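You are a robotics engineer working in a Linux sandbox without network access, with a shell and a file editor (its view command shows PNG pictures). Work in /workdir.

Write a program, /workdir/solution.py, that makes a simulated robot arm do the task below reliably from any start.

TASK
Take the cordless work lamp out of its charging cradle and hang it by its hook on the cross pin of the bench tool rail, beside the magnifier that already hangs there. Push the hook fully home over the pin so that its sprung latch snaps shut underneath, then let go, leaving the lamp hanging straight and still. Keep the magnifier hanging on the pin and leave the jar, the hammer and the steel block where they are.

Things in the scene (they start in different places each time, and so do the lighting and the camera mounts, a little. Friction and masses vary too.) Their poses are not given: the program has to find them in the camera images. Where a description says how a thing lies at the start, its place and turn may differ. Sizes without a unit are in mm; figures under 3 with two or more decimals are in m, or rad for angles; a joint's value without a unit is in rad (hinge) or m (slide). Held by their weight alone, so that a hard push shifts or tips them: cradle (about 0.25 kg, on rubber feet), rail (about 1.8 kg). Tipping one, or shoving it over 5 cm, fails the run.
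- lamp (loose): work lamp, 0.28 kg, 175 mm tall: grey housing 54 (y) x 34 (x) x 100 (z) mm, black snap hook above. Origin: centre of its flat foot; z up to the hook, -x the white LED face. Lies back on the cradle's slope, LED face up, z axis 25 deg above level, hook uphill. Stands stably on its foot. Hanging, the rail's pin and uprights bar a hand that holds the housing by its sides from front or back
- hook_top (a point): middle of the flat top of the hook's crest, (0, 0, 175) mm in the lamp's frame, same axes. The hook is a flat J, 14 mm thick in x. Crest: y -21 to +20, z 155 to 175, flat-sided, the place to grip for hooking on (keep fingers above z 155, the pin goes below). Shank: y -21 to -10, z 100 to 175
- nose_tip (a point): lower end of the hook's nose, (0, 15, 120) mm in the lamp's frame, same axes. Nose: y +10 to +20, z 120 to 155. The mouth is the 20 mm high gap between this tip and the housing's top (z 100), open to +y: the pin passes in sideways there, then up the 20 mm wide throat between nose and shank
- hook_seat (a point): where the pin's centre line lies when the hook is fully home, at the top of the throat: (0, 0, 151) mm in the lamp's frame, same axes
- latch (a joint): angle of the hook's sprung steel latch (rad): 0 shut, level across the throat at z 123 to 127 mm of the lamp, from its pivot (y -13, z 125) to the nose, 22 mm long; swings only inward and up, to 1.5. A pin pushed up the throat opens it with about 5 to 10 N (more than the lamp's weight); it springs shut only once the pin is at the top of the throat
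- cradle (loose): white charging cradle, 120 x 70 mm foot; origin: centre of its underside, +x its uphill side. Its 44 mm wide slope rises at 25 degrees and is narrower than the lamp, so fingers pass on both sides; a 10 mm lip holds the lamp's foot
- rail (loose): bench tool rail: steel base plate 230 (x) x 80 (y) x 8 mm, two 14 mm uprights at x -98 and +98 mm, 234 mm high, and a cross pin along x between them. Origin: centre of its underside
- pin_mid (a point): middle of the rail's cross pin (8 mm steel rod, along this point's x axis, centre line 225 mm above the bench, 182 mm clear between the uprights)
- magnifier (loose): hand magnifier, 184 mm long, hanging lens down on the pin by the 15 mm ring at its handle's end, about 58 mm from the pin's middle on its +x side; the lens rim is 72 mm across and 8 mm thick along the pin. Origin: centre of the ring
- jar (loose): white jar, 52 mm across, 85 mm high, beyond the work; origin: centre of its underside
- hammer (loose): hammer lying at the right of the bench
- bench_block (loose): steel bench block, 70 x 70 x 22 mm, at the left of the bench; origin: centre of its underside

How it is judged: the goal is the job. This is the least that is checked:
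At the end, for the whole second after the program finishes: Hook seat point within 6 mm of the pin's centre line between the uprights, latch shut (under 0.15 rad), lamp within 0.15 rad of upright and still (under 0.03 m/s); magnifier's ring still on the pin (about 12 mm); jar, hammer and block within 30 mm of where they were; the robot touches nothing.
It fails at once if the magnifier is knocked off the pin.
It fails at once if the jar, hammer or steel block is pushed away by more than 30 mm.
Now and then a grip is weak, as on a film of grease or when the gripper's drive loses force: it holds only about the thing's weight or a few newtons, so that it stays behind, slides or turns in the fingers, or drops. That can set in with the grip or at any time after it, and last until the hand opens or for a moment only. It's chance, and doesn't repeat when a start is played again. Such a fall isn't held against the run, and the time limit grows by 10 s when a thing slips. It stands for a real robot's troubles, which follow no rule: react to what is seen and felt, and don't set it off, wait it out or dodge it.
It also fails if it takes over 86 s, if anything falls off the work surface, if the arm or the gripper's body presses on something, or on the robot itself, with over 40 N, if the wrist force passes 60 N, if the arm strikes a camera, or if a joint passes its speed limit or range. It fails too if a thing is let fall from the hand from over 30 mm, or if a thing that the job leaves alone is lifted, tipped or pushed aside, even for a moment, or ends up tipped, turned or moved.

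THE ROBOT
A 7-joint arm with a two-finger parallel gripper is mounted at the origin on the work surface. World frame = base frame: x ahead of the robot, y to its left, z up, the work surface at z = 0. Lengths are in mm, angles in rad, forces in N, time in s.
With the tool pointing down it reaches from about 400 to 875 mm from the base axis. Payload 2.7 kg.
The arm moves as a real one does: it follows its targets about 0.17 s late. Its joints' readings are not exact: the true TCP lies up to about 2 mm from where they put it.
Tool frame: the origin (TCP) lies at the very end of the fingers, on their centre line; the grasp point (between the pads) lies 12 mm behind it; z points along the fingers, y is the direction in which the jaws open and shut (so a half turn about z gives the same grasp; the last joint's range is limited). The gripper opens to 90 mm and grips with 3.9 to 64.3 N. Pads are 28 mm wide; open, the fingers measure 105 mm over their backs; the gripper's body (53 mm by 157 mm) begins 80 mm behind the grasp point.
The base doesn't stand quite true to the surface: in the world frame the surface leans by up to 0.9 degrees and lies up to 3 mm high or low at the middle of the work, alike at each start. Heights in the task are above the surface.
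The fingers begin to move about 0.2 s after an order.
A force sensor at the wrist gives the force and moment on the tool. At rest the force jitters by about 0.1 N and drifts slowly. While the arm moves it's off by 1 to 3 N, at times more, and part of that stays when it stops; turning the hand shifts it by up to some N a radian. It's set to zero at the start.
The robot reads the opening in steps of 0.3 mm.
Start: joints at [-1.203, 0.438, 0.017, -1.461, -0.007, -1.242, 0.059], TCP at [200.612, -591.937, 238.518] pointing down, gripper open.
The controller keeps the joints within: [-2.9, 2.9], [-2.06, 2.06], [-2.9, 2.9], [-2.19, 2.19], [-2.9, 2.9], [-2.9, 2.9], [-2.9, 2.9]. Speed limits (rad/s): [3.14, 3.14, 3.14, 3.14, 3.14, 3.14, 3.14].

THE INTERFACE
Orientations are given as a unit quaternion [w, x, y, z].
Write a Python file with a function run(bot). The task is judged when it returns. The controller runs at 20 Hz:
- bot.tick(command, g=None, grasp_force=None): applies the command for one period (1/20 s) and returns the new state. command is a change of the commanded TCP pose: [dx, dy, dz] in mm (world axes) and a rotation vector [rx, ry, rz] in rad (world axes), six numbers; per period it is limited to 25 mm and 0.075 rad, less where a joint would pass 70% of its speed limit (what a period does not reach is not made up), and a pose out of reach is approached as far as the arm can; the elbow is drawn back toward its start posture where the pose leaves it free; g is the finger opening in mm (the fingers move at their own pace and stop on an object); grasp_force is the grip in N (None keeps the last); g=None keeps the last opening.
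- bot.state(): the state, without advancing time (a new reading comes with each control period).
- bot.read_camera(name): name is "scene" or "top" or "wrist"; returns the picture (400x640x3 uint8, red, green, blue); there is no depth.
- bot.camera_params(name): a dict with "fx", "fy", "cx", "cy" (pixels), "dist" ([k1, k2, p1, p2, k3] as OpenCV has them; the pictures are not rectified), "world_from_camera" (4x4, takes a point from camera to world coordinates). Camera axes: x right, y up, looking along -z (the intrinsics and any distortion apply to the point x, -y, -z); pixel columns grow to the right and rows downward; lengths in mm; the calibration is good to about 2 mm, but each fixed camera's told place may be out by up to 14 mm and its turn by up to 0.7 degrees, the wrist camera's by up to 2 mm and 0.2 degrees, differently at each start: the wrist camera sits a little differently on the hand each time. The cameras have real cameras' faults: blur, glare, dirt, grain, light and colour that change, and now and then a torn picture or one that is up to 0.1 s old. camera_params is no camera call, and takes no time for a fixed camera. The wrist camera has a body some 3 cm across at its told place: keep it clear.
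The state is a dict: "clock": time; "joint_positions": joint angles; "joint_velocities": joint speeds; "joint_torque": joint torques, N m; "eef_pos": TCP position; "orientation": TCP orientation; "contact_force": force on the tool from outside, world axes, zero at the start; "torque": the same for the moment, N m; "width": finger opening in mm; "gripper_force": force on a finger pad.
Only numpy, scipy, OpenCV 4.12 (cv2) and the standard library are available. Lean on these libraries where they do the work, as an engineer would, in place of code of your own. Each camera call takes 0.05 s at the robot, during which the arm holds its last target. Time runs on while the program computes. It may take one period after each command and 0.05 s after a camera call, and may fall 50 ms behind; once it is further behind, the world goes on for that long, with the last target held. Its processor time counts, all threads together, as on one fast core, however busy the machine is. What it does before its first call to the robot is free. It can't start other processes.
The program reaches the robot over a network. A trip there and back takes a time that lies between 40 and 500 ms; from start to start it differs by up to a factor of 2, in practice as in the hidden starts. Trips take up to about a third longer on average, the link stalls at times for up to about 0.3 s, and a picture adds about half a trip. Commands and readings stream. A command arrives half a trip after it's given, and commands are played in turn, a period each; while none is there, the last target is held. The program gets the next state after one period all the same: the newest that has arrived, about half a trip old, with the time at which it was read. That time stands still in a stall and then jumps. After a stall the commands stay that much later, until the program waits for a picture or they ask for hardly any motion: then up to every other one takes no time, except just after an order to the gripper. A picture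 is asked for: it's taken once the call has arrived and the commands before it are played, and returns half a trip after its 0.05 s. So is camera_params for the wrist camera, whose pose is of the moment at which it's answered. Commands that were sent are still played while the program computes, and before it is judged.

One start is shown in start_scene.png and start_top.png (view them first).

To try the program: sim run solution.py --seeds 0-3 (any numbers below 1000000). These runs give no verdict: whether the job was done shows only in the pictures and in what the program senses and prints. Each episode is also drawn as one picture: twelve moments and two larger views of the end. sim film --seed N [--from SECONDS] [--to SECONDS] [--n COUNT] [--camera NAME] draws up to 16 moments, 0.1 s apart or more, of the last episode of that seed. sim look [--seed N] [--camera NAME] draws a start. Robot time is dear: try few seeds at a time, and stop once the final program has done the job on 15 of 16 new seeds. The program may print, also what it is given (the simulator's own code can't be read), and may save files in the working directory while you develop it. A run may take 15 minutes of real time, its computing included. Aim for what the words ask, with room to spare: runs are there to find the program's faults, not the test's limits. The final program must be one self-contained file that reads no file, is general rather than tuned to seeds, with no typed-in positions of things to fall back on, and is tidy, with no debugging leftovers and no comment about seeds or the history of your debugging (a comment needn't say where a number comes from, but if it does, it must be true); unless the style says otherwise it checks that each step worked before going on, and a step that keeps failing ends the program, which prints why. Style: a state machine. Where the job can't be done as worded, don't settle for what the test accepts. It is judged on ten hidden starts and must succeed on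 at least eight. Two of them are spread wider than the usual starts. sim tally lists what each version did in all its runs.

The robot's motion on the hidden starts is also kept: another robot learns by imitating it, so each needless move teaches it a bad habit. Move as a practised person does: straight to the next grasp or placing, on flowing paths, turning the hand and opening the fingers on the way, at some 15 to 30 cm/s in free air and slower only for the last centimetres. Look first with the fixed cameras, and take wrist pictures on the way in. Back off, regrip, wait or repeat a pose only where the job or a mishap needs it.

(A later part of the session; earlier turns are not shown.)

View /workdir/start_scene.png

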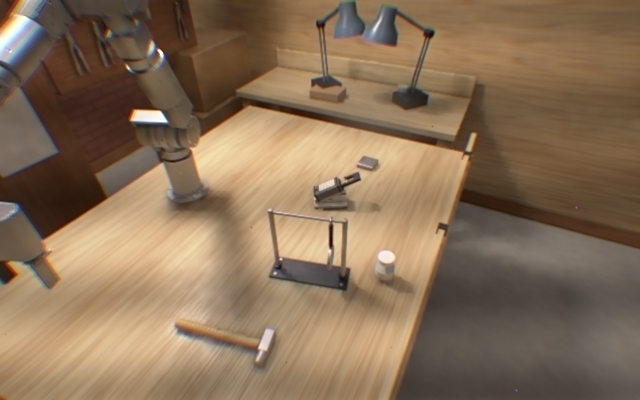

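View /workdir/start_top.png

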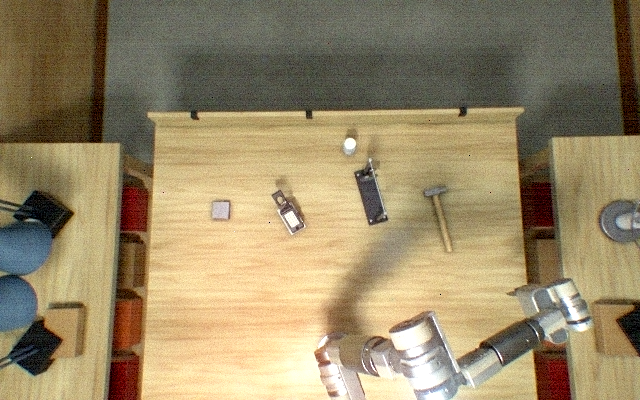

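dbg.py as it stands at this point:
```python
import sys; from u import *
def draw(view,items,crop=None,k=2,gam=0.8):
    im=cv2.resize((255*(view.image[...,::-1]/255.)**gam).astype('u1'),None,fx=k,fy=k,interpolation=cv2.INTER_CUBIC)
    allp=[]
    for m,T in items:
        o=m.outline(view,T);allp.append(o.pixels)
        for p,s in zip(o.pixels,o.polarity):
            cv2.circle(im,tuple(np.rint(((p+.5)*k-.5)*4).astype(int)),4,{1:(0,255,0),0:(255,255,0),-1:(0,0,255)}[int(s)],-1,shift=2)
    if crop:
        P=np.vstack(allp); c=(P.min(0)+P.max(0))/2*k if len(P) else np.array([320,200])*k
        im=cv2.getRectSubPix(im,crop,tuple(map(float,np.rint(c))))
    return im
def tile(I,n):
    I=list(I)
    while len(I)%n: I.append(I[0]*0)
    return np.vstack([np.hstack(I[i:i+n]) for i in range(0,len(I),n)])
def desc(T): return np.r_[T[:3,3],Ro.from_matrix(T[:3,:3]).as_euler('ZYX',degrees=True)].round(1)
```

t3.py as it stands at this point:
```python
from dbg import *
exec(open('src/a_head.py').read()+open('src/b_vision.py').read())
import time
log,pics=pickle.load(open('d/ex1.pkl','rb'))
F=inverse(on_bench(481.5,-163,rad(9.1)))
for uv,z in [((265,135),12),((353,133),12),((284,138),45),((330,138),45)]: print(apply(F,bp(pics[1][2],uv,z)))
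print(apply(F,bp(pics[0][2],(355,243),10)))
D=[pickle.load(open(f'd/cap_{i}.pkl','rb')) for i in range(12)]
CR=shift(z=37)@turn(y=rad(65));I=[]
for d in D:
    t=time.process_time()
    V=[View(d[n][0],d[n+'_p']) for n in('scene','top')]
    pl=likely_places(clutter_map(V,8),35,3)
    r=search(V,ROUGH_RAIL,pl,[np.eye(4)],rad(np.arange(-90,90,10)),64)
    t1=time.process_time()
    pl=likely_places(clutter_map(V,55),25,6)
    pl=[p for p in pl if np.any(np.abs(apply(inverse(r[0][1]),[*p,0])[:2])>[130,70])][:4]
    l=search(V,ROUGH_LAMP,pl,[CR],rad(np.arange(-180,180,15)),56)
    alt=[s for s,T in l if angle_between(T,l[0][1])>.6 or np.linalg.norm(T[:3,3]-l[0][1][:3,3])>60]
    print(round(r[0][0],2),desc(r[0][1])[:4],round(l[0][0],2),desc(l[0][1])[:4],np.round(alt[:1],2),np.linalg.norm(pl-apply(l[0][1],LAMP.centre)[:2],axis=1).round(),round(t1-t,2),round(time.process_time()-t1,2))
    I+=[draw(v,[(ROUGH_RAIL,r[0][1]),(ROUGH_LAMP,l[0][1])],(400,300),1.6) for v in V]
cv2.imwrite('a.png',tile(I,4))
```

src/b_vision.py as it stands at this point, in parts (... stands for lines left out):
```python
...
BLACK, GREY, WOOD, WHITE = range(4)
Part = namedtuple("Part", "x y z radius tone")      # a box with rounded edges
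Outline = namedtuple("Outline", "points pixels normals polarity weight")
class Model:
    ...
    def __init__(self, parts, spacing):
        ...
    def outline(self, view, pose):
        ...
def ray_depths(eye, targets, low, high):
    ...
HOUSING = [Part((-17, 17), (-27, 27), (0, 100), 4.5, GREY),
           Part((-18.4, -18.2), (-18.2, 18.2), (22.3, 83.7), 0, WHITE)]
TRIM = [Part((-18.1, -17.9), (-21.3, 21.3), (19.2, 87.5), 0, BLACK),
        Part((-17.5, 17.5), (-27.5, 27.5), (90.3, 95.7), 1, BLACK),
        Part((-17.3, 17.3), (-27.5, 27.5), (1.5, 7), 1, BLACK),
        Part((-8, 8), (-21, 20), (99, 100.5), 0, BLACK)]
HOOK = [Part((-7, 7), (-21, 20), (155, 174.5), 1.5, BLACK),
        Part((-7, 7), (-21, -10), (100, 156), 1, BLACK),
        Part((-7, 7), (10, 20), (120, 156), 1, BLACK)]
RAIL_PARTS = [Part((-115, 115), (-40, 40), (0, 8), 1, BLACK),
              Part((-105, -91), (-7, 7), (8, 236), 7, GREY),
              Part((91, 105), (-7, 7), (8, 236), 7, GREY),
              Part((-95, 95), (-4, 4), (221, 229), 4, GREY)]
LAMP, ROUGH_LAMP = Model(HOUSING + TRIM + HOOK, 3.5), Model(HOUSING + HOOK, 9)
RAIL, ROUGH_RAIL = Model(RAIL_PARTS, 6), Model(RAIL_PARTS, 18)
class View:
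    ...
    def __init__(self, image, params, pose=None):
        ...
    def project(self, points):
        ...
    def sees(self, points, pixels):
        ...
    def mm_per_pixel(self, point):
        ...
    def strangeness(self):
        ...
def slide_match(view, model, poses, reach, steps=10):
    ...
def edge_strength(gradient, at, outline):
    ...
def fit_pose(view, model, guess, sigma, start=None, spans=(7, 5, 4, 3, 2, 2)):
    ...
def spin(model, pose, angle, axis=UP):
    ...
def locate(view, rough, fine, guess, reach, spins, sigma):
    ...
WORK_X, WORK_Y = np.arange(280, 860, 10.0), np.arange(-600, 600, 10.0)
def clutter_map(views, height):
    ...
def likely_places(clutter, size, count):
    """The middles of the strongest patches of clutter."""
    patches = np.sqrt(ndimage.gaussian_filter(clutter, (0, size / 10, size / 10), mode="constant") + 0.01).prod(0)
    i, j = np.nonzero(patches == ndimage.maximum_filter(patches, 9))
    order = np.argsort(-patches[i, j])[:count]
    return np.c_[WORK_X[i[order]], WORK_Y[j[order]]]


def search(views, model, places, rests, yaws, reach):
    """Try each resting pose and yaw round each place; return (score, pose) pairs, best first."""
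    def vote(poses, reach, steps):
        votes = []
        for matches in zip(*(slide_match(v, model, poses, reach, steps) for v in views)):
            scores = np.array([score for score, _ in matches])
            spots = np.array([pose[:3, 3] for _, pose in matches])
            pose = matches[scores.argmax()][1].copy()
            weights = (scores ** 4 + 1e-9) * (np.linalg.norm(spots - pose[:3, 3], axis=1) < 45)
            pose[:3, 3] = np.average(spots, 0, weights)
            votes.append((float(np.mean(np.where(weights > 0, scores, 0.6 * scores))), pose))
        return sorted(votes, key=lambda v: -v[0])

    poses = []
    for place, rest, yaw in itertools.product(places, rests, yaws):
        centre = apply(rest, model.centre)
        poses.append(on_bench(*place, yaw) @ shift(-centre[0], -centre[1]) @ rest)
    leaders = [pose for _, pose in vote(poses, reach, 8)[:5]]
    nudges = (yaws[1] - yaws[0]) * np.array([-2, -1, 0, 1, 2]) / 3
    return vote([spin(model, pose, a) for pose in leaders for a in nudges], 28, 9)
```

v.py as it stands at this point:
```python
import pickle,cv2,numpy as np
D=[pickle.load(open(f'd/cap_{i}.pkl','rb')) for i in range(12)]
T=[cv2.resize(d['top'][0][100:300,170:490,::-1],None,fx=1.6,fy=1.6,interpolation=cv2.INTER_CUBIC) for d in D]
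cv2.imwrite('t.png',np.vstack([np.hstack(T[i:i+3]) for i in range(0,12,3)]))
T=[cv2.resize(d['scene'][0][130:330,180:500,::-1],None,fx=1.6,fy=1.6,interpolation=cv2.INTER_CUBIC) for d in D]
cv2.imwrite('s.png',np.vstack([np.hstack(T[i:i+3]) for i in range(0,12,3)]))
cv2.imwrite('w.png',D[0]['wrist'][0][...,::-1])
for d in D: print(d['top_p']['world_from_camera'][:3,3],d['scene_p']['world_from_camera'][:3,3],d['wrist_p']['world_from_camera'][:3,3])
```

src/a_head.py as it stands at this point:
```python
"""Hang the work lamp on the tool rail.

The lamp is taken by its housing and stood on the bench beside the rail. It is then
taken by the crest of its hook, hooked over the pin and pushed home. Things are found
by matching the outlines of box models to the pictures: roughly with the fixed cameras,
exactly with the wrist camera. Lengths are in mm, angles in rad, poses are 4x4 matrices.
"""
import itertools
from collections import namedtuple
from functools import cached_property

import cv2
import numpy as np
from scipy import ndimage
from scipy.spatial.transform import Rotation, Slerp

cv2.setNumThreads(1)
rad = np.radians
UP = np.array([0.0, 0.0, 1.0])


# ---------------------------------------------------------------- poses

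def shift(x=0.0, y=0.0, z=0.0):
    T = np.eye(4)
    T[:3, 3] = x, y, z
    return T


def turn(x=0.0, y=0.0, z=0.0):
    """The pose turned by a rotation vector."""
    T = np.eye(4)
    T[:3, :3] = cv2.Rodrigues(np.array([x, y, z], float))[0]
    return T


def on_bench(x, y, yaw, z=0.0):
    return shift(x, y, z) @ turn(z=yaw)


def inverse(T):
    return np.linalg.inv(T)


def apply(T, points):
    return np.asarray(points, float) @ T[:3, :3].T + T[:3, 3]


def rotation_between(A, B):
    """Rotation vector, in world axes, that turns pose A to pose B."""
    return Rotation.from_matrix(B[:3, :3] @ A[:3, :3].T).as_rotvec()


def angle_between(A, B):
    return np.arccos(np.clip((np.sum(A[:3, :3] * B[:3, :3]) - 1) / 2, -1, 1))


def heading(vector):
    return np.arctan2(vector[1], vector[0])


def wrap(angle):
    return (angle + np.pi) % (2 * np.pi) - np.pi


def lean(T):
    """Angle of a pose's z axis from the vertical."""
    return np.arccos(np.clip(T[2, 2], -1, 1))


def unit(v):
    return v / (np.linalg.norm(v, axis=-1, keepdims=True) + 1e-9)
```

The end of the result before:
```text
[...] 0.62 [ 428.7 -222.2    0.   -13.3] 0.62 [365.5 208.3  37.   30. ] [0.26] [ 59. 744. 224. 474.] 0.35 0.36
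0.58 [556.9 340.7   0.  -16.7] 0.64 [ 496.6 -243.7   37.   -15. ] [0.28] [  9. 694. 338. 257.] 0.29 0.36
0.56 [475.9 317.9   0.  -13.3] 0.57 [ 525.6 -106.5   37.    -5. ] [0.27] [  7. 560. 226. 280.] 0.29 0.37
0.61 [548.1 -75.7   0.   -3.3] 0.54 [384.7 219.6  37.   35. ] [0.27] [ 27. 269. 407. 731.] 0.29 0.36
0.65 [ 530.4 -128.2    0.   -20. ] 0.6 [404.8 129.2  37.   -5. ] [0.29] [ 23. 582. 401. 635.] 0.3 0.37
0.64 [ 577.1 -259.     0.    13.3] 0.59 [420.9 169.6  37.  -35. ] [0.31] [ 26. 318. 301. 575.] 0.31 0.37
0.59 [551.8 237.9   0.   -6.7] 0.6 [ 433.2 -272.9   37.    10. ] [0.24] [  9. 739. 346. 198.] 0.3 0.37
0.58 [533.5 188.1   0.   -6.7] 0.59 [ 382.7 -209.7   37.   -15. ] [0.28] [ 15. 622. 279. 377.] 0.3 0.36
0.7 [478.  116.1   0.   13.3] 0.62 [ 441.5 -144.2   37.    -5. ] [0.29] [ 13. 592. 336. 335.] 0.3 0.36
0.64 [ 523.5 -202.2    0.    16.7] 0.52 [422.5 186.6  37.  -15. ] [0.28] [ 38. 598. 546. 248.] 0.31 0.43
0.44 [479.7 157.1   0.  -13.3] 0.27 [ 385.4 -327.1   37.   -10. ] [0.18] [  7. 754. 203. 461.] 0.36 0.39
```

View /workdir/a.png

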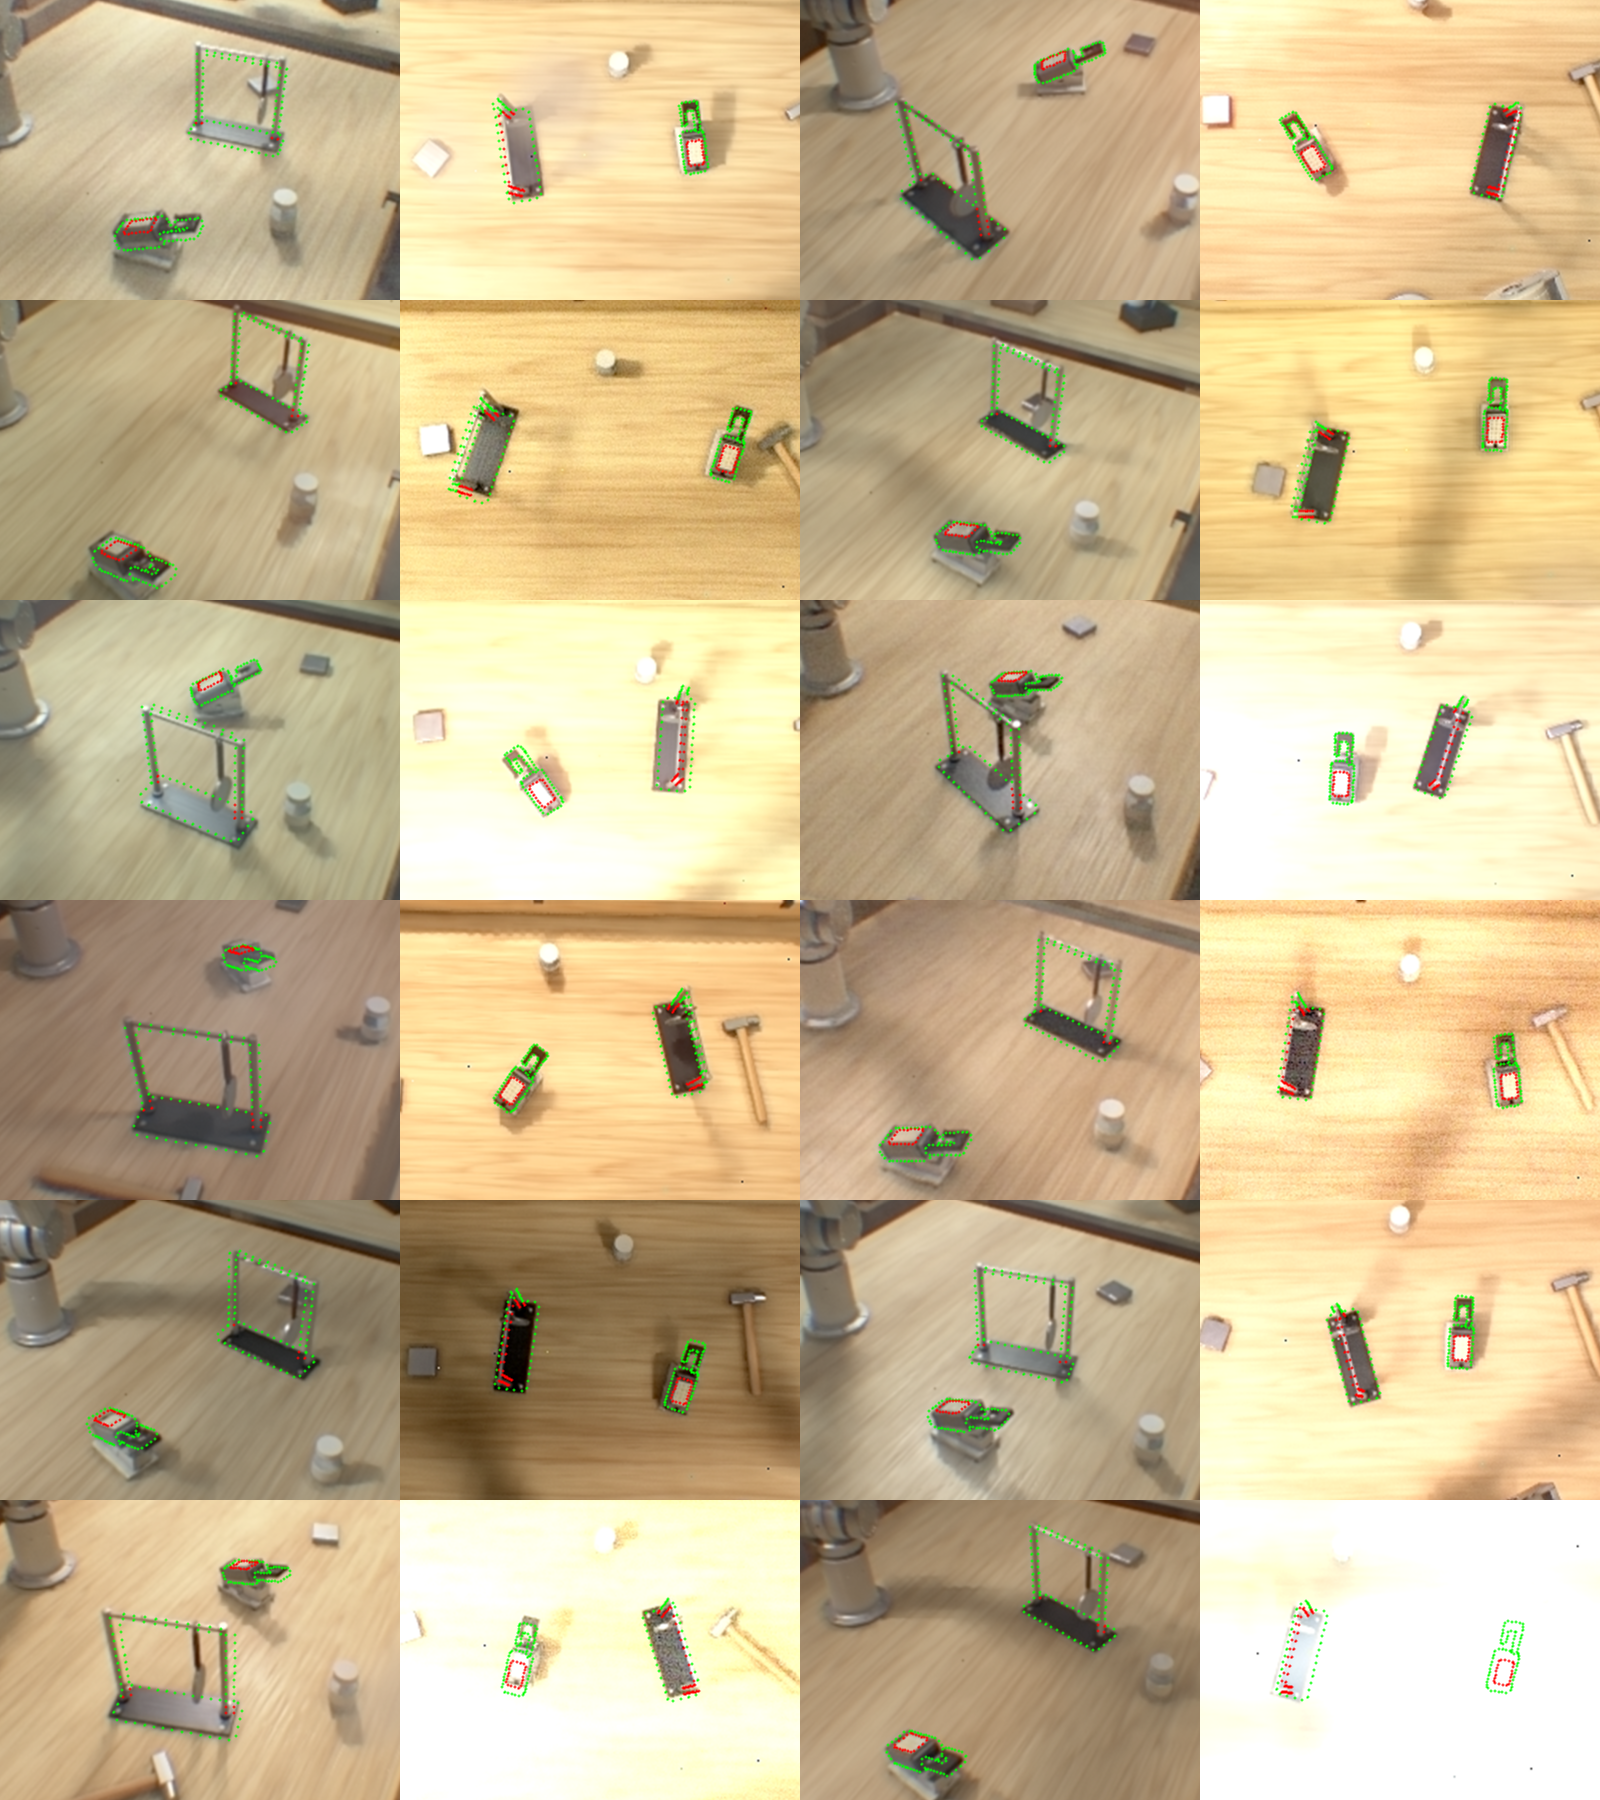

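```bash
cd /workdir; cat > src/c_motion.py <<'E'
# ---------------------------------------------------------------- reach and room

PERIOD = 0.05
FREE_SPEED, TURN_RATE = 260.0, 1.15
SHOULDER_HEIGHT, UPPER_ARM, FOREARM, WRIST_TO_TCP = 258.8, 499.3, 434.2, 331.7
DOWN = turn(x=np.pi)


def to_coords(poses):
    """Hand poses as (x, y, z, yaw, tilt x, tilt y); yaw never wraps through the wrist's limit."""
    poses = np.asarray(poses).reshape(-1, 4, 4)
    place, across, fingers = poses[:, :3, 3], poses[:, :3, 0], poses[:, :3, 2]
    tilt = unit(np.cross(-UP, fingers)) * np.arccos(np.clip(-fingers[:, 2:], -1, 1))
    outward = heading(place.T)
    yaw = outward + wrap(heading(Rotation.from_rotvec(-tilt).apply(across.copy()).T) - outward)
    return np.c_[place, yaw, tilt[:, :2]]


def to_poses(coords):
    poses = np.tile(np.eye(4), (len(coords), 1, 1))
    tilt = Rotation.from_rotvec(np.c_[coords[:, 4:], np.zeros(len(coords))])
    poses[:, :3, :3] = (tilt * Rotation.from_rotvec(coords[:, 3:4] * UP)).as_matrix() @ DOWN[:3, :3]
    poses[:, :3, 3] = coords[:, :3]
    return poses


def effort(a, b):
    """A measure, about in seconds, of the move between two sets of coords."""
    step = b - a
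    return np.hypot(np.linalg.norm(step[..., :3], axis=-1) / FREE_SPEED,
                    np.linalg.norm(step[..., 3:], axis=-1) / TURN_RATE)


def strain(poses):
    """Cost of nearing the arm's limits, with the elbow kept up; inf beyond them."""
    poses = np.asarray(poses).reshape(-1, 4, 4)
    wrist = poses[:, :3, 3] - WRIST_TO_TCP * poses[:, :3, 2] - SHOULDER_HEIGHT * UP
    span = np.linalg.norm(wrist, axis=1)
    bend = np.arccos(np.clip((span ** 2 + FOREARM ** 2 - UPPER_ARM ** 2) / (2 * span * FOREARM), -1, 1))
    slope = np.arccos(wrist[:, 2] / span) + bend
    forearm = Rotation.from_euler("ZY", np.c_[heading(wrist.T), slope]).as_matrix()
    M = forearm.transpose(0, 2, 1) @ poses[:, :3, :3]
    q5, q6, q7 = np.arctan2(M[:, 1, 2], M[:, 0, 2]), np.arccos(np.clip(M[:, 2, 2], -1, 1)), \
        np.arctan2(-M[:, 2, 1], M[:, 2, 0])
    slack = np.min([(span - 445) / 50, (915 - span) / 50, (2.0 - np.abs(q5)) / 0.4,
                    (q6 - 0.35) / 0.35, (2.4 - q6) / 0.3, (2.65 - np.abs(q7)) / 0.4], 0)
    return np.where(slack > 0, 1.5 * np.maximum(1 - slack, 0) ** 2, np.inf)


def balls(xs, ys, zs, radius):
    return [(*p, radius) for p in itertools.product(xs, ys, zs)]


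def hand_balls(opening):
    """The fingers, gripper body, camera and wrist as balls in the tool frame."""
    finger = opening / 2 + 4
    return np.array(balls((-9, 9), (-finger, finger), (-5, -20, -35, -50, -65, -80), 6)
                    + balls((-19, 19), np.linspace(-71, 71, 7), (-100,), 8)
                    + balls((0,), (-54, -18, 18, 54), (-122, -165), 30)
                    + balls((76,), (0,), (-180,), 26) + balls((45,), (0,), (-185,), 22)
                    + balls((0,), (0,), (-215, -260), 45) + balls((0,), (0,), (-330,), 80))


def lamp_balls(grasp):
    """The held lamp as balls in the tool frame."""
    lamp = np.array(balls((-9, 9), (-19, 0, 19), (8, 36, 64, 92), 9) + balls((0,), (-13, 13), (120, 143, 166), 9))
    return np.c_[apply(inverse(grasp), lamp[:, :3]), lamp[:, 3]]


def boxes(*extents):
    return np.array(extents, float).transpose(2, 0, 1)


# The magnifier is allowed for on either half of the pin.
RAIL_BOXES = boxes(*[(p.x, p.y, p.z) for p in RAIL_PARTS],
                   *[(x, (-half, half), z) for x in ((-68, -48), (48, 68))
                     for half, z in ((37, (40, 120)), (14, (120, 236)))])
CRADLE_BOXES = boxes(((-6, 118), (-35, 35), (0, 14)), ((-6, 50), (-22, 22), (0, 40)),
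                     ((50, 120), (-22, 22), (0, 68)))
LAMP_BOXES = boxes(((-18, 18), (-27, 27), (0, 100)), ((-7, 7), (-21, 21), (100, 175)))


def clearance(poses, body, obstacles):
    """Least gap, for each hand pose, between the body's balls and the (pose, boxes) obstacles."""
    poses = np.asarray(poses).reshape(-1, 4, 4)
    centres = body[:, :3] @ poses[:, :3, :3].transpose(0, 2, 1) + poses[:, None, :3, 3]
    gap = np.full(centres.shape[:2], np.inf)
    for pose, (lows, highs) in obstacles:
        local = apply(inverse(pose), centres)
        for low, high in zip(lows, highs):
            outside = local - np.clip(local, low, high)
            gap = np.minimum(gap, np.sqrt(np.einsum("ijk,ijk->ij", outside, outside)))
    return (gap - body[:, 3]).min(1)


def crowding(gap, wanted):
    """Cost of having less room than wanted; inf for none."""
    return np.where(gap > 1, 4 * np.maximum(1 - gap / wanted, 0) ** 2, np.inf)


def trajectory(start, legs, blend=0.45):
    """Coords for each period along (coords, speed) legs, with the corners and ends rounded."""
    knots, times = [start], [0.0]
    for goal, speed in legs:
        step = goal - knots[-1]
        times.append(times[-1] + max(np.linalg.norm(step[:3]) / speed, np.linalg.norm(step[3:]) / TURN_RATE, 1e-3))
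        knots.append(goal)
    window = np.hanning(round(blend / PERIOD) + 2)[1:-1]
    clock = np.arange(-len(window) + 1, np.ceil(times[-1] / PERIOD) + len(window)) * PERIOD
    return np.stack([np.convolve(np.interp(clock, times, column), window / window.sum(), "valid")
                     for column in np.array(knots).T], 1)[1:]


def route(start, goal, body, obstacles, wanted, escape):
    """The via coords of the least detour, up or along `escape`, that keeps the wanted room."""
    ends = clearance(to_poses(np.array([start, goal])), body, obstacles)
    detours = sorted(itertools.product((0, 15, 30, 50, 75, 105, 140, 190), (0, 40, 90, 150)),
                     key=lambda d: d[0] + 1.5 * d[1])
    options = []
    for (rise, aside), (first, last) in itertools.product(detours, ((0.3, 0.7), (0.02, 0.7), (0.3, 0.98))):
        vias = [start + share * (goal - start) + np.r_[rise * UP + aside * escape, 0, 0, 0]
                for share in (first, last)]
        path = trajectory(start, [(c, FREE_SPEED) for c in (*vias, goal)], 0.3)[::2]
        from_ends = np.linalg.norm(path[:, None, :3] - [start[:3], goal[:3]], axis=2)
        needed = np.minimum(wanted, (ends - 2 + 0.1 * from_ends).min(1))
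        spare = (clearance(to_poses(path), body, obstacles) - needed).min()
        if spare >= 0:
            return vias
        options.append((spare, vias))
    return max(options, key=lambda o: o[0])[1]


# ---------------------------------------------------------------- the robot

class Mishap(Exception):
    """Something was felt on the way that ends the present step."""


class Robot:
    """Streams paths to the arm, watches the hand and takes pictures."""

    def __init__(self, bot):
        self.bot = bot
        self.state = bot.state()
        self.target = self.hand
        self.opening, self.squeeze = None, None
        self.held_width = None
        self.lens = bot.camera_params("wrist")
        self.mount = inverse(self.hand) @ np.array(self.lens["world_from_camera"])

    @property
    def hand(self):
        T = shift(*self.state["eef_pos"])
        T[:3, :3] = Rotation.from_quat(np.roll(self.state["orientation"], -1)).as_matrix()
        return T

    @property
    def force(self):
        return np.array(self.state["contact_force"])

    @property
    def coords(self):
        return to_coords(self.target)[0]

    def tick(self, pose=None):
        pose = self.target if pose is None else pose
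        command = np.r_[pose[:3, 3] - self.target[:3, 3], rotation_between(self.target, pose)]
        self.state = self.bot.tick(command, g=self.opening, grasp_force=self.squeeze)
        self.target = pose

    def wait(self, seconds, until=lambda: False):
        for _ in range(round(seconds / PERIOD)):
            if until():
                return True
            self.tick()
        return until()

    def move(self, legs, blend=0.45, until=lambda: False, bump=22.0):
        """Follow (coords, speed) legs; True if `until` cut the move short."""
        resting = self.force
        for pose in to_poses(trajectory(self.coords, legs, blend)):
            self.tick(pose)
            if self.held_width is not None and self.state["width"] < self.held_width - 6:
                raise Mishap("the lamp slipped out of the fingers")
            if until():
                return True
            if np.linalg.norm(self.force - resting) > bump:
                self.ease_off()
                raise Mishap("the hand met something")
        return False

    def ease_off(self):
        """Take the target back to where the hand was last seen, so that it stops pressing."""
        for pose in to_poses(trajectory(self.coords, [(to_coords(self.hand)[0], FREE_SPEED)], 0.1)):
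            self.tick(pose)

    def grip(self, width, squeeze):
        """Close the fingers; True if they hold something of this width."""
        self.opening, self.squeeze = 0.0, squeeze
        self.wait(2.5, lambda: self.state["gripper_force"] > 0.6 * squeeze or self.state["width"] < width - 5)
        held = abs(self.state["width"] - width) < 4
        self.held_width = width if held else None
        return held

    def let_go(self, opening):
        width = self.state["width"]
        self.opening, self.held_width = opening, None
        self.wait(1.5, lambda: self.state["width"] > min(width + 3, opening - 2))

    def fixed_view(self, name):
        view = View(self.bot.read_camera(name), self.bot.camera_params(name))
        self.state = self.bot.state()
        return view

    def wrist_view(self, free=True):
        """A picture from the settled hand. A free hand's target is then taken to be where it is."""
        self.wait(0.2)
        image = self.bot.read_camera("wrist")
        self.state = self.bot.state()
        if free:
            self.target = self.hand
        view = View(image, self.lens, self.hand @ self.mount)
        view.last_row = 338
        inner = self.state["width"] / 2 - 0.5
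        fingers = boxes(*[((-15, 15), y, (-95, 1)) for y in ((inner, inner + 11), (-inner - 11, -inner))])
        view.blockers.append((self.hand, *fingers))
        return view


E
cat > src/d_job.py <<'E'
# ---------------------------------------------------------------- the job

PIN = np.array([0.0, 0.0, 225.0])                   # in the rail's frame
# Where the pin lies in the lamp's frame on the way in: beside the hook, in its mouth, and home.
BESIDE, MOUTH, SEAT = np.array([[0, 66, 110.0], [0, 2, 110.0], [0, 0, 151.0]])
IN_CRADLE = shift(z=37) @ turn(y=rad(65))
LYING = [shift(z=height) @ turn(y=np.pi / 2) @ turn(z=roll)
         for height, roll in ((17, 0), (18, np.pi), (27, np.pi / 2), (27, -np.pi / 2))]
CREST_WIDTH, CREST_OPENING = 14.0, 36.0
GOOD_FIT = 0.55

Grasp = namedtuple("Grasp", "pose width")           # the tool's pose in the lamp's frame
HOUSING_GRASPS = [Grasp(turn(z=side * np.pi / 2) @ shift(z=70) @ turn(y=-rad(slant)) @ DOWN
                        @ shift(z=depth) @ turn(z=flip), (54.0, 35.0)[side % 2])
                  for side in range(4) for slant in (35, 45, 55, 65, 75)
                  for depth in (12, 4) for flip in (0, np.pi)]
# The fingertips stay above the throat. The first grasp has the camera on the mouth's side.
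CREST_GRASPS = [shift(z=159) @ turn(z=yaw) @ DOWN for yaw in (np.pi / 2, -np.pi / 2)]


class GiveUp(Exception):
    """The job cannot go on."""


def at(pose):
    return to_coords(pose)[0]


class Job:
    """The state machine: each state is a method that returns the next one."""

    def __init__(self, bot):
        self.robot = Robot(bot)
        self.lamp = self.rail = self.cradle = None      # poses in the world
        self.grasp = None                               # the tool's pose in the held lamp's frame
        self.spot = None                                # where the lamp is to be stood
        self.side = None                                # the side of the rail it is hooked on from
        self.clutter = None
        self.depart = []                                # legs that start the next move

    def run(self):
        state, visits = self.survey, Counter()
        try:
            while state:
                name = state.__name__
                visits[name] += 1
                if visits[name] > 5:
                    raise GiveUp(f"{name} keeps failing")
                self.say(name)
                try:
                    state = state()
                except Mishap as mishap:
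                    self.say(mishap)
                    state = self.recover
        except GiveUp as reason:
            self.say(f"giving up: {reason}")

    def say(self, message):
        print(f"{self.robot.state['clock']:5.1f} s  {message}")

    # ---- geometry

    def obstacles(self):
        return [(self.rail, RAIL_BOXES), (self.cradle, CRADLE_BOXES)]

    def side_of(self, lamp):
        return 1 if (inverse(self.rail) @ lamp)[1, 3] > 0 else -1

    def on_pin(self, pin_in_lamp, side):
        """The upright lamp, mouth toward the rail from this side, with the pin at this point of it."""
        yaw = heading(self.rail[:3, 0]) + (np.pi if side > 0 else 0)
        return shift(*apply(self.rail, PIN)) @ turn(z=yaw) @ shift(*-pin_in_lamp)

    def pin_in(self, lamp):
        """Where the pin's centre line crosses the plane of the hook, in the lamp's frame."""
        rail = inverse(lamp) @ self.rail
        middle, along = apply(rail, PIN), rail[:3, 0]
        return middle - along * middle[0] / along[0] if abs(along[0]) > 0.7 else np.full(3, np.inf)

    def is_hooked(self, lamp):
        _, y, z = self.pin_in(lamp)
        return abs(y) < 14 and 112 < z < 160

    def travel(self, goal, arrive=(), opening=90.0, wanted=25.0, extra=(), **watch):
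        """One flowing move: the pending departure, a clear way to the goal, and the arrival legs."""
        robot, legs, self.depart = self.robot, self.depart, []
        body = hand_balls(opening)
        if robot.held_width is not None:
            body = np.vstack([body, lamp_balls(self.grasp)])
        start = legs[-1][0] if legs else robot.coords
        escape = self.side_of(goal) * self.rail[:3, 1]
        vias = route(start, at(goal), body, self.obstacles() + list(extra), wanted, escape)
        return robot.move([*legs, *[(c, FREE_SPEED) for c in (*vias, at(goal))], *arrive], **watch)

    # ---- choices

    def crest_costs(self, lamps, sides):
        """For standing lamps: the coords of both crest grasps, and the cost of hanging from each."""
        coords, costs = [], []
        for grasp, blind in zip(CREST_GRASPS, (0.0, 1.0)):
            ends = np.array([self.on_pin(BESIDE, side) @ grasp for side in (-1, 1)])
            end = (np.asarray(sides) > 0).astype(int)
            coords.append(to_coords(lamps @ grasp))
            costs.append(blind + strain(lamps @ grasp) + strain(ends)[end] + effort(coords[-1], to_coords(ends)[end]))
        return np.array(coords), np.array(costs)

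    def choose_crest_grasp(self):
        coords, costs = self.crest_costs(self.lamp[None], [self.side_of(self.lamp)])
        costs = costs[:, 0] + effort(self.robot.coords, coords[:, 0])
        for i, grasp in enumerate(CREST_GRASPS):
            way = [shift(z=up) @ self.lamp @ grasp for up in (0, 45)]
            costs[i] += crowding(clearance(way, hand_balls(CREST_OPENING), self.obstacles()).min(), 10)
        return CREST_GRASPS[costs.argmin()] if np.isfinite(costs.min()) else None

    def choose_spot(self, grasp, start):
        """The best (cost, pose) at which to stand the lamp held in this grasp."""
        grid = np.array(list(itertools.product(range(-160, 161, 40), (-220, -180, -150, -125, 125, 150, 180, 220),
                                               rad(np.arange(-180, 180, 30)))))
        places = apply(self.rail, np.c_[grid[:, :2], np.zeros(len(grid))])
        spots = np.tile(np.eye(4), (len(grid), 1, 1))
        spots[:, :3, :3] = Rotation.from_rotvec((grid[:, 2:] + heading(self.rail[:3, 0])) * UP).as_matrix()
        spots[:, :2, 3] = places[:, :2]
        hands = spots @ grasp.pose
        coords = to_coords(hands)
        crests, onward = self.crest_costs(spots, grid[:, 1])
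        cells = [(places[:, 0] - WORK_X[0]) / 10, (places[:, 1] - WORK_Y[0]) / 10]
        costs = (effort(start, coords) + strain(hands) + (effort(coords, crests) + onward).min(0)
                 + 4 * ndimage.map_coordinates(self.clutter, cells, order=1, cval=1.0))
        best = np.argsort(costs)[:120]
        body = np.vstack([hand_balls(grasp.width + 26), lamp_balls(grasp.pose)])
        costs = costs[best] + crowding(clearance(hands[best], body, self.obstacles()), 45)
        return costs.min(), spots[best[costs.argmin()]]

    def choose_housing_grasp(self):
        """The grasp on the housing that makes for the least work, from here to the rail."""
        options = []
        for grasp in HOUSING_GRASPS:
            hand = self.lamp @ grasp.pose
            if hand[2, 2] > -0.25:
                continue
            body = hand_balls(grasp.width + 20)
            headroom = (apply(hand, body[:, :3])[:, 2] - body[:, 3]).min() - bench_height(hand)
            gap = clearance([hand, hand @ shift(z=-45)], body, [(self.rail, RAIL_BOXES)]).min()
            shallow = np.linalg.norm(apply(grasp.pose, [0, 0, -12])[:2]) / 20
            cost = (effort(self.robot.coords, at(hand)) + strain(hand)[0] + crowding(gap, 20)
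                    + crowding(headroom, 5) + shallow)
            if np.isfinite(cost):
                options.append((cost, grasp))
        options.sort(key=lambda o: o[0])
        options = [(cost + self.choose_spot(grasp, at(self.lamp @ grasp.pose))[0], grasp) for cost, grasp in options[:8]]
        cost, grasp = min(options, key=lambda o: o[0], default=(np.inf, None))
        if not np.isfinite(cost):
            raise GiveUp("the hand cannot get at the lamp where it lies")
        return grasp

    # ---- looking

    def look(self, find, free=True):
        """Apply find(view) -> (support, ...) to a wrist picture, and to another if that one is poor."""
        for _ in range(2):
            support, *found = find(self.robot.wrist_view(free))
            if support > GOOD_FIT:
                return found[0]
        return None

    def find_in_hand(self, view, pivots, slides):
        """Fit the held lamp, which may have turned about the jaws' axis or slid between the pads."""
        hand = self.robot.hand
        sigma = np.abs(hand[:3, :3]) @ [1.5, 1.5, 1.5], np.abs(hand[:3, :3]) @ [0.01, 0.02, 0.01]
        expected = hand @ inverse(self.grasp)
        best = fit_pose(view, LAMP, expected, np.concatenate(sigma))
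        if best[0] > 0.75:
            return best
        pad = hand @ shift(z=-12)
        poses = [shift(z=-slide) @ pad @ turn(y=pivot) @ inverse(pad) @ expected
                 for pivot in pivots for slide in slides]
        matches = sorted(slide_match(view, ROUGH_LAMP, poses, 4, 2), key=lambda m: -m[0])
        fits = [fit_pose(view, LAMP, pose, 2.5 * np.concatenate(sigma)) for _, pose in matches[:3]]
        return max(best, *[(support - 0.05, pose) for support, pose in fits], key=lambda f: f[0])

    def find_rail(self, view, reach):
        view.blockers.append((self.lamp, *LAMP_BOXES))
        guess = on_bench(*self.rail[:2, 3], heading(self.rail[:3, 0]), bench_height(self.rail))
        support, rail = locate(view, ROUGH_RAIL, RAIL, guess, reach, rad([-6, -3, 0, 3, 6]), [10, 10, 3, 0.01, 0.01, 0.1])
        view.blockers.pop()
        return support, rail

    # ---- states

    def survey(self):
        """Find the rail and the lamp with the fixed cameras."""
        views = [self.robot.fixed_view(name) for name in ("scene", "top")]
        low = clutter_map(views, 8)
        score, self.rail = search(views, ROUGH_RAIL, likely_places(low, 35, 4), [np.eye(4)], rad(np.arange(-90, 90, 10)))[0]
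        if score < 0.22:
            return self.survey
        places = [p for p in likely_places(clutter_map(views, 55), 25, 7)
                  if np.any(np.abs(apply(inverse(self.rail), [*p, 0])[:2]) > [130, 70])]
        score, self.lamp = search(views, ROUGH_LAMP, places, [IN_CRADLE], rad(np.arange(-180, 180, 15)))[0]
        if score < 0.2:
            return self.survey
        self.cradle = self.lamp @ inverse(IN_CRADLE)
        self.clutter = ndimage.maximum_filter(ndimage.gaussian_filter(np.sqrt(low.prod(0)), 1.5), 7)
        return self.take_housing

    def take_housing(self):
        """Look at the lamp from above on the way in, and grip its housing."""
        robot = self.robot
        grasp = self.choose_housing_grasp()
        robot.opening = min(grasp.width + 34, 90)
        hand = self.lamp @ grasp.pose
        centre = apply(self.lamp, LAMP.centre)
        self.travel(on_bench(*centre[:2], at(hand)[3], centre[2] + 115) @ DOWN, extra=[(self.lamp, LAMP_BOXES)])
        lamp = self.look(lambda view: locate(view, ROUGH_LAMP, LAMP, self.lamp, 40, rad([-15, -7, 0, 7, 15]),
                                             [10, 10, 4, 0.05, 0.05, 0.1]))
        if lamp is None:
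            return self.find_lamp
        self.cradle = lamp @ inverse(self.lamp) @ self.cradle
        self.lamp = lamp
        hand = lamp @ grasp.pose
        robot.opening = grasp.width + 20
        robot.move([(at(hand @ shift(z=-45)), 200), (at(hand @ shift(z=-12)), 160), (at(hand), 70)])
        if not robot.grip(grasp.width, 45):
            raise Mishap("the fingers missed the housing")
        self.grasp = self.centred(inverse(lamp) @ robot.hand, grasp.pose)
        self.spot = self.choose_spot(Grasp(self.grasp, grasp.width), robot.coords)[1]
        self.depart = [(at(shift(z=30) @ robot.target), 140)]
        return self.stand_lamp

    @staticmethod
    def centred(seen, planned):
        """The grasp once the jaws have squared the lamp and drawn it to their middle."""
        error = inverse(planned) @ seen
        pivot = Rotation.from_matrix(error[:3, :3]).as_rotvec()[1]
        return planned @ shift(error[0, 3], 0, error[2, 3]) @ turn(y=pivot)

    def stand_lamp(self):
        """Turn the lamp upright on the way to its spot, see how it sits in the hand, and set it down."""
        robot = self.robot
        self.spot[2, 3] = bench_height(self.spot)
        self.travel(shift(z=22) @ self.spot @ self.grasp, opening=robot.held_width, wanted=15)
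        lamp = self.look(lambda view: self.find_in_hand(view, rad(np.arange(-48, 49, 6)), (0, 8, 16)))
        if lamp is None:
            raise Mishap("the lamp is not where it should be in the hand")
        self.grasp = inverse(lamp) @ robot.hand
        self.set_down(self.spot @ self.grasp)
        self.lamp = self.spot
        robot.let_go(robot.held_width + 26)
        self.depart = [(at(robot.target @ shift(z=-40)), 180)]
        return self.take_crest

    def set_down(self, hand):
        """Lower the lamp until the bench bears it."""
        robot = self.robot
        resting = robot.force[2]
        touched = lambda: robot.force[2] > resting + 5
        if not robot.move([(at(shift(z=4) @ hand), 70), (at(shift(z=-3) @ hand), 14)], 0.3, touched, 35):
            robot.wait(0.5, touched)
        robot.ease_off()

    def take_crest(self):
        """Look at the standing lamp from above, and grip the flat sides of its crest."""
        robot = self.robot
        grasp = self.choose_crest_grasp()
        if grasp is None:
            return self.take_housing
        self.travel(shift(z=42) @ self.lamp @ grasp, opening=robot.opening, wanted=10, extra=[(self.lamp, LAMP_BOXES)])
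        robot.opening = CREST_OPENING
        lamp = self.look(lambda view: locate(view, ROUGH_LAMP, LAMP, self.lamp, 15, rad([-8, -4, 0, 4, 8]),
                                             [5, 5, 1.5, 0.01, 0.01, 0.1]))
        if lamp is None:
            return self.find_lamp
        self.lamp = lamp
        robot.move([(at(shift(z=10) @ lamp @ grasp), 130), (at(lamp @ grasp), 60)], 0.35)
        if not robot.grip(CREST_WIDTH, 55):
            raise Mishap("the fingers missed the crest")
        self.grasp = self.centred(inverse(lamp) @ robot.hand, grasp)
        self.side = self.side_of(lamp)
        self.depart = [(at(shift(z=20) @ robot.target), 140)]
        return self.carry_to_pin

    def carry_to_pin(self):
        """Bring the mouth beside the pin, and see both in one picture."""
        robot = self.robot
        self.travel(self.on_pin(BESIDE, self.side) @ self.grasp, opening=CREST_WIDTH, wanted=20)

        def find_both(view):
            held, self.lamp = self.find_in_hand(view, rad([-8, -4, 0, 4, 8]), range(0, 15, 3))
            seen, rail = self.find_rail(view, 36)
            return min(held, seen), rail

        rail = self.look(find_both)
        if rail is None:
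            raise Mishap("the lamp and the rail are not both seen clearly")
        self.rail = rail
        self.grasp = inverse(self.lamp) @ robot.hand
        self.depart = [(self.pin_at(MOUTH + [0, 34, 0]), 110), (self.pin_at(MOUTH), 60)]
        return self.push_home

    def pin_at(self, pin_in_lamp):
        """The hand's coords that put the pin at this point of the held lamp."""
        return at(self.on_pin(pin_in_lamp, self.side) @ self.grasp)

    def push_home(self):
        """Pass the pin through the mouth and push the hook down past the latch until it seats."""
        robot, legs, self.depart = self.robot, self.depart, []
        resting = robot.force[2]
        seated = lambda: robot.force[2] > resting + 16
        legs += [(self.pin_at(SEAT + [0, 2.5, -12]), 45), (self.pin_at(SEAT + [0, 1, -4]), 30),
                 (self.pin_at(SEAT + [0, 0.5, 3.5]), 12)]
        if not robot.move(legs, 0.25, seated, 35):
            robot.wait(0.6, seated)
        self.say(f"pushed with {robot.force[2] - resting:.0f} N")
        robot.ease_off()
        lamp = self.look(lambda view: self.find_in_hand(view, rad([-8, -4, 0, 4, 8]), range(-36, 9, 3)), free=False)
        if lamp is None:
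            raise Mishap("the lamp is not where it should be in the hand")
        self.lamp = lamp
        self.say(f"pin at {self.pin_in(lamp).round(1)}")
        return self.release

    def release(self):
        """Let go, rise clear and see that the lamp hangs from its seat."""
        robot = self.robot
        robot.let_go(CREST_OPENING)
        robot.move([(at(shift(z=15) @ robot.target), 90), (at(shift(z=60) @ robot.target), 180)])
        lamp = self.look(lambda view: fit_pose(view, LAMP, self.lamp, [3, 3, 3, 0.05, 0.05, 0.05]))
        if lamp is None:
            return self.find_lamp
        self.say(f"hanging: pin at {self.pin_in(lamp).round(1)}, lean {lean(lamp):.3f} rad")
        return None

    def recover(self):
        raise GiveUp("todo")

    def find_lamp(self):
        raise GiveUp("todo")


def bench_height(pose):
    return 0.0


def run(bot):
    Job(bot).run()
E
python3 - <<'E'
s=open('src/b_vision.py').read()
a=s.index('    poses = []\n    for place, rest')
s=s[:a]+'''    step, found = yaws[1] - yaws[0], []
    for place in places:
        poses = [on_bench(*place, yaw) @ shift(*-apply(rest, model.centre)[:2]) @ rest
                 for rest in rests for yaw in yaws]
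        found += vote(poses, 64, 9)
        found.sort(key=lambda v: -v[0])
        if found[0][0] > enough:
            break
    return vote([spin(model, pose, step * k / 3) for _, pose in found[:4] for k in range(-2, 3)], 28, 9)


'''
s=s.replace('yaws, reach):\n    """Try each','yaws, enough=0.45):\n    """Try each')
open('src/b_vision.py','w').write(s)
E
sed -i 's/^from collections import namedtuple/from collections import Counter, namedtuple/; s/import Rotation, Slerp/import Rotation/' src/a_head.py
cat > src/z_dev.py <<'E'


import pickle, os, time
_run=run
class Rec:
    def __init__(s,bot): s.b=bot;s.log=[];s.job=None;s.hook=None
    def __getattr__(s,n): return getattr(s.b,n)
    def tick(s,c,g=None,grasp_force=None):
        if s.hook: g,grasp_force=s.hook(s,g,grasp_force)
        st=s.b.tick(c,g=g,grasp_force=grasp_force);s.log.append((st,np.array(c),g,s.job.robot.target.copy(),s.name));return st
def run(bot):
    r=Rec(bot);views=[];fits=[];r.name=''
    G=globals()
    for fn in('locate','fit_pose'): G.setdefault('_'+fn,G[fn])
    job=Job(r);r.job=job
    if 'make_hook' in G: r.hook=make_hook(job)
    say=job.say
    def say2(m):
        if isinstance(m,str) and hasattr(job,m): r.name=m
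        say(m)
    job.say=say2
    for nm in('wrist_view','fixed_view'):
        def w(*a,f=getattr(job.robot,nm),**k):
            v=f(*a,**k);views.append(dict(v=v,name=r.name,t=job.robot.state['clock'],hand=job.robot.hand,grasp=job.grasp,lamp=job.lamp,rail=job.rail,fits=[]));return v
        setattr(job.robot,nm,w)
    def fp(view,model,guess,*a,**k):
        o=_fit_pose(view,model,guess,*a,**k)
        for d in views:
            if d['v'] is view: d['fits'].append(('lamp' if model is LAMP else 'rail',o[0],o[1],guess))
        return o
    G['fit_pose']=fp
    try:
        job.run()
        if 'after' in G: after(job,r)
    finally:
        for d in views:
            v=d.pop('v');d.update(image=v.image,params=v.params,pose=v.pose,blockers=v.blockers,last_row=v.last_row)
        tag='%s_%d'%(TAG,int(abs(views[0]['pose'][0,3])*100)%100000)
        pickle.dump(dict(log=r.log,views=views,cradle=job.cradle),open('d/%s.pkl'%tag,'wb'));print('saved',tag)
E
cat > mk.sh <<'E'
cat src/a_head.py src/b_vision.py src/c_motion.py src/d_job.py > solution.py
(cat solution.py; echo; echo "TAG='$1'"; cat src/z_dev.py; shift; for f in "$@"; do cat $f; done) > dev.py
E
sh mk.sh r1
cat > t4.py <<'E'
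from dbg import *
import solution as S, time, glob
from solution import *
# perfect kinematic stand-in for the robot, to try the planner offline
class Fake:
    def __init__(s,d): s.d=d;s.s=dict(d['s']);s.T=None
    def state(s): return s.s
    def camera_params(s,n): return s.d[n+'_p']
    def read_camera(s,n): return s.d[n][0]
for i in range(12):
    d=pickle.load(open(f'd/cap_{i}.pkl','rb'));j=Job(Fake(d));t=time.process_time();n=j.survey();t1=time.process_time()
    g=j.choose_housing_grasp();t2=time.process_time();h=j.lamp@g.pose;c,sp=j.choose_spot(g,at(h));j.lamp0=j.lamp;j.lamp=sp;j.robot.target=sp@g.pose
    cg=j.choose_crest_grasp();k=np.r_[1,1,1,57.3,57.3,57.3]
    print(i,n.__name__,'%.2f %.2f'%(t1-t,t2-t1),desc(j.rail)[[0,1,3]],'pick',(at(h)*k).round(),'place',(at(sp@g.pose)*k).round(),'crest',(at(sp@cg)*k).round()[3],(at(j.on_pin(BESIDE,j.side_of(sp))@cg)*k).round()[3],cg is CREST_GRASPS[0],round(c,1),clearance(h,hand_balls(74),[(j.lamp0,LAMP_BOXES)]))
E
python3 t4.py
```

```text
0 take_housing 0.36 0.11 [518.6 280.2  10. ] pick [ 541. -156.   65.  -57.  -52.   47.] place [557.  61.  67. -80. -34.  -6.] crest -80.0 -80.0 False 4.0 [10.499]
1 take_housing 0.39 0.12 [ 428.4 -223.8  -13.3] pick [408. 239.  62. -83.   9.  69.] place [433.   1.  60. -13.   8.  34.] crest -13.0 77.0 False 4.7 [5.911]
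2 take_housing 0.33 0.11 [556.8 340.8 -16.7] pick [ 552. -259.   56.  -15.    8.   29.] place [575. 102.  60. -47. -25. -24.] crest 43.0 73.0 True 4.2 [8.]
3 take_housing 0.33 0.12 [475.4 317.7 -13.3] pick [ 583. -112.   56.   -5.    3.   30.] place [556. 110.  60. -43. -24. -25.] crest 47.0 77.0 True 3.9 [8.]
4 take_housing 0.71 0.11 [549.7 -75.3  -3.3] pick [425. 255.  62. -78.   3.  70.] place [ 503. -191.   60.  -93.   35.   -2.] crest -93.0 -93.0 False 4.3 [5.911]
5 take_housing 0.32 0.11 [ 531.7 -127.6  -20. ] pick [464. 124.  55. -10.   3.  20.] place [ 610. -285.   62.   10.    8.  -44.] crest 100.0 70.0 True 4.5 [8.]
6 take_housing 0.32 0.11 [ 578.5 -259.    13.3] pick [466. 137.  56. -35.  17.  25.] place [ 587. -135.   60. -107.  -34.   10.] crest -17.0 -77.0 True 4.4 [8.]
7 take_housing 0.34 0.11 [551.8 238.1  -6.7] pick [ 488. -270.   62.  -57.  -52.   47.] place [608.   4.  60. -67. -32. -14.] crest -67.0 -97.0 False 4.4 [5.911]
8 take_housing 0.31 0.11 [534.5 187.7  -6.7] pick [ 437. -217.   62. -128.   55.   42.] place [514.  16.  60. -97.  35.  -4.] crest -97.0 -97.0 False 3.6 [5.911]
9 take_housing 0.32 0.11 [477.4 115.   13.3] pick [ 496. -142.   62. -118.   47.   51.] place [505.   0.  60. -77.  34.   8.] crest -77.0 -77.0 False 3.2 [5.911]
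10 take_housing 0.31 0.11 [ 523.2 -202.5   16.7] pick [478. 172.  56. -15.   8.  29.] place [550. -14.  60. -73. -34. -10.] crest 17.0 -73.0 True 4.5 [8.]
11 take_housing 0.90 0.11 [481.7 153.7 -13.3] pick [ 438. -343.   62.  -77.  -32.   62.] place [ 585. -104.   60. -103.  -34.    8.] crest -103.0 -103.0 False 4.3 [5.911]
```

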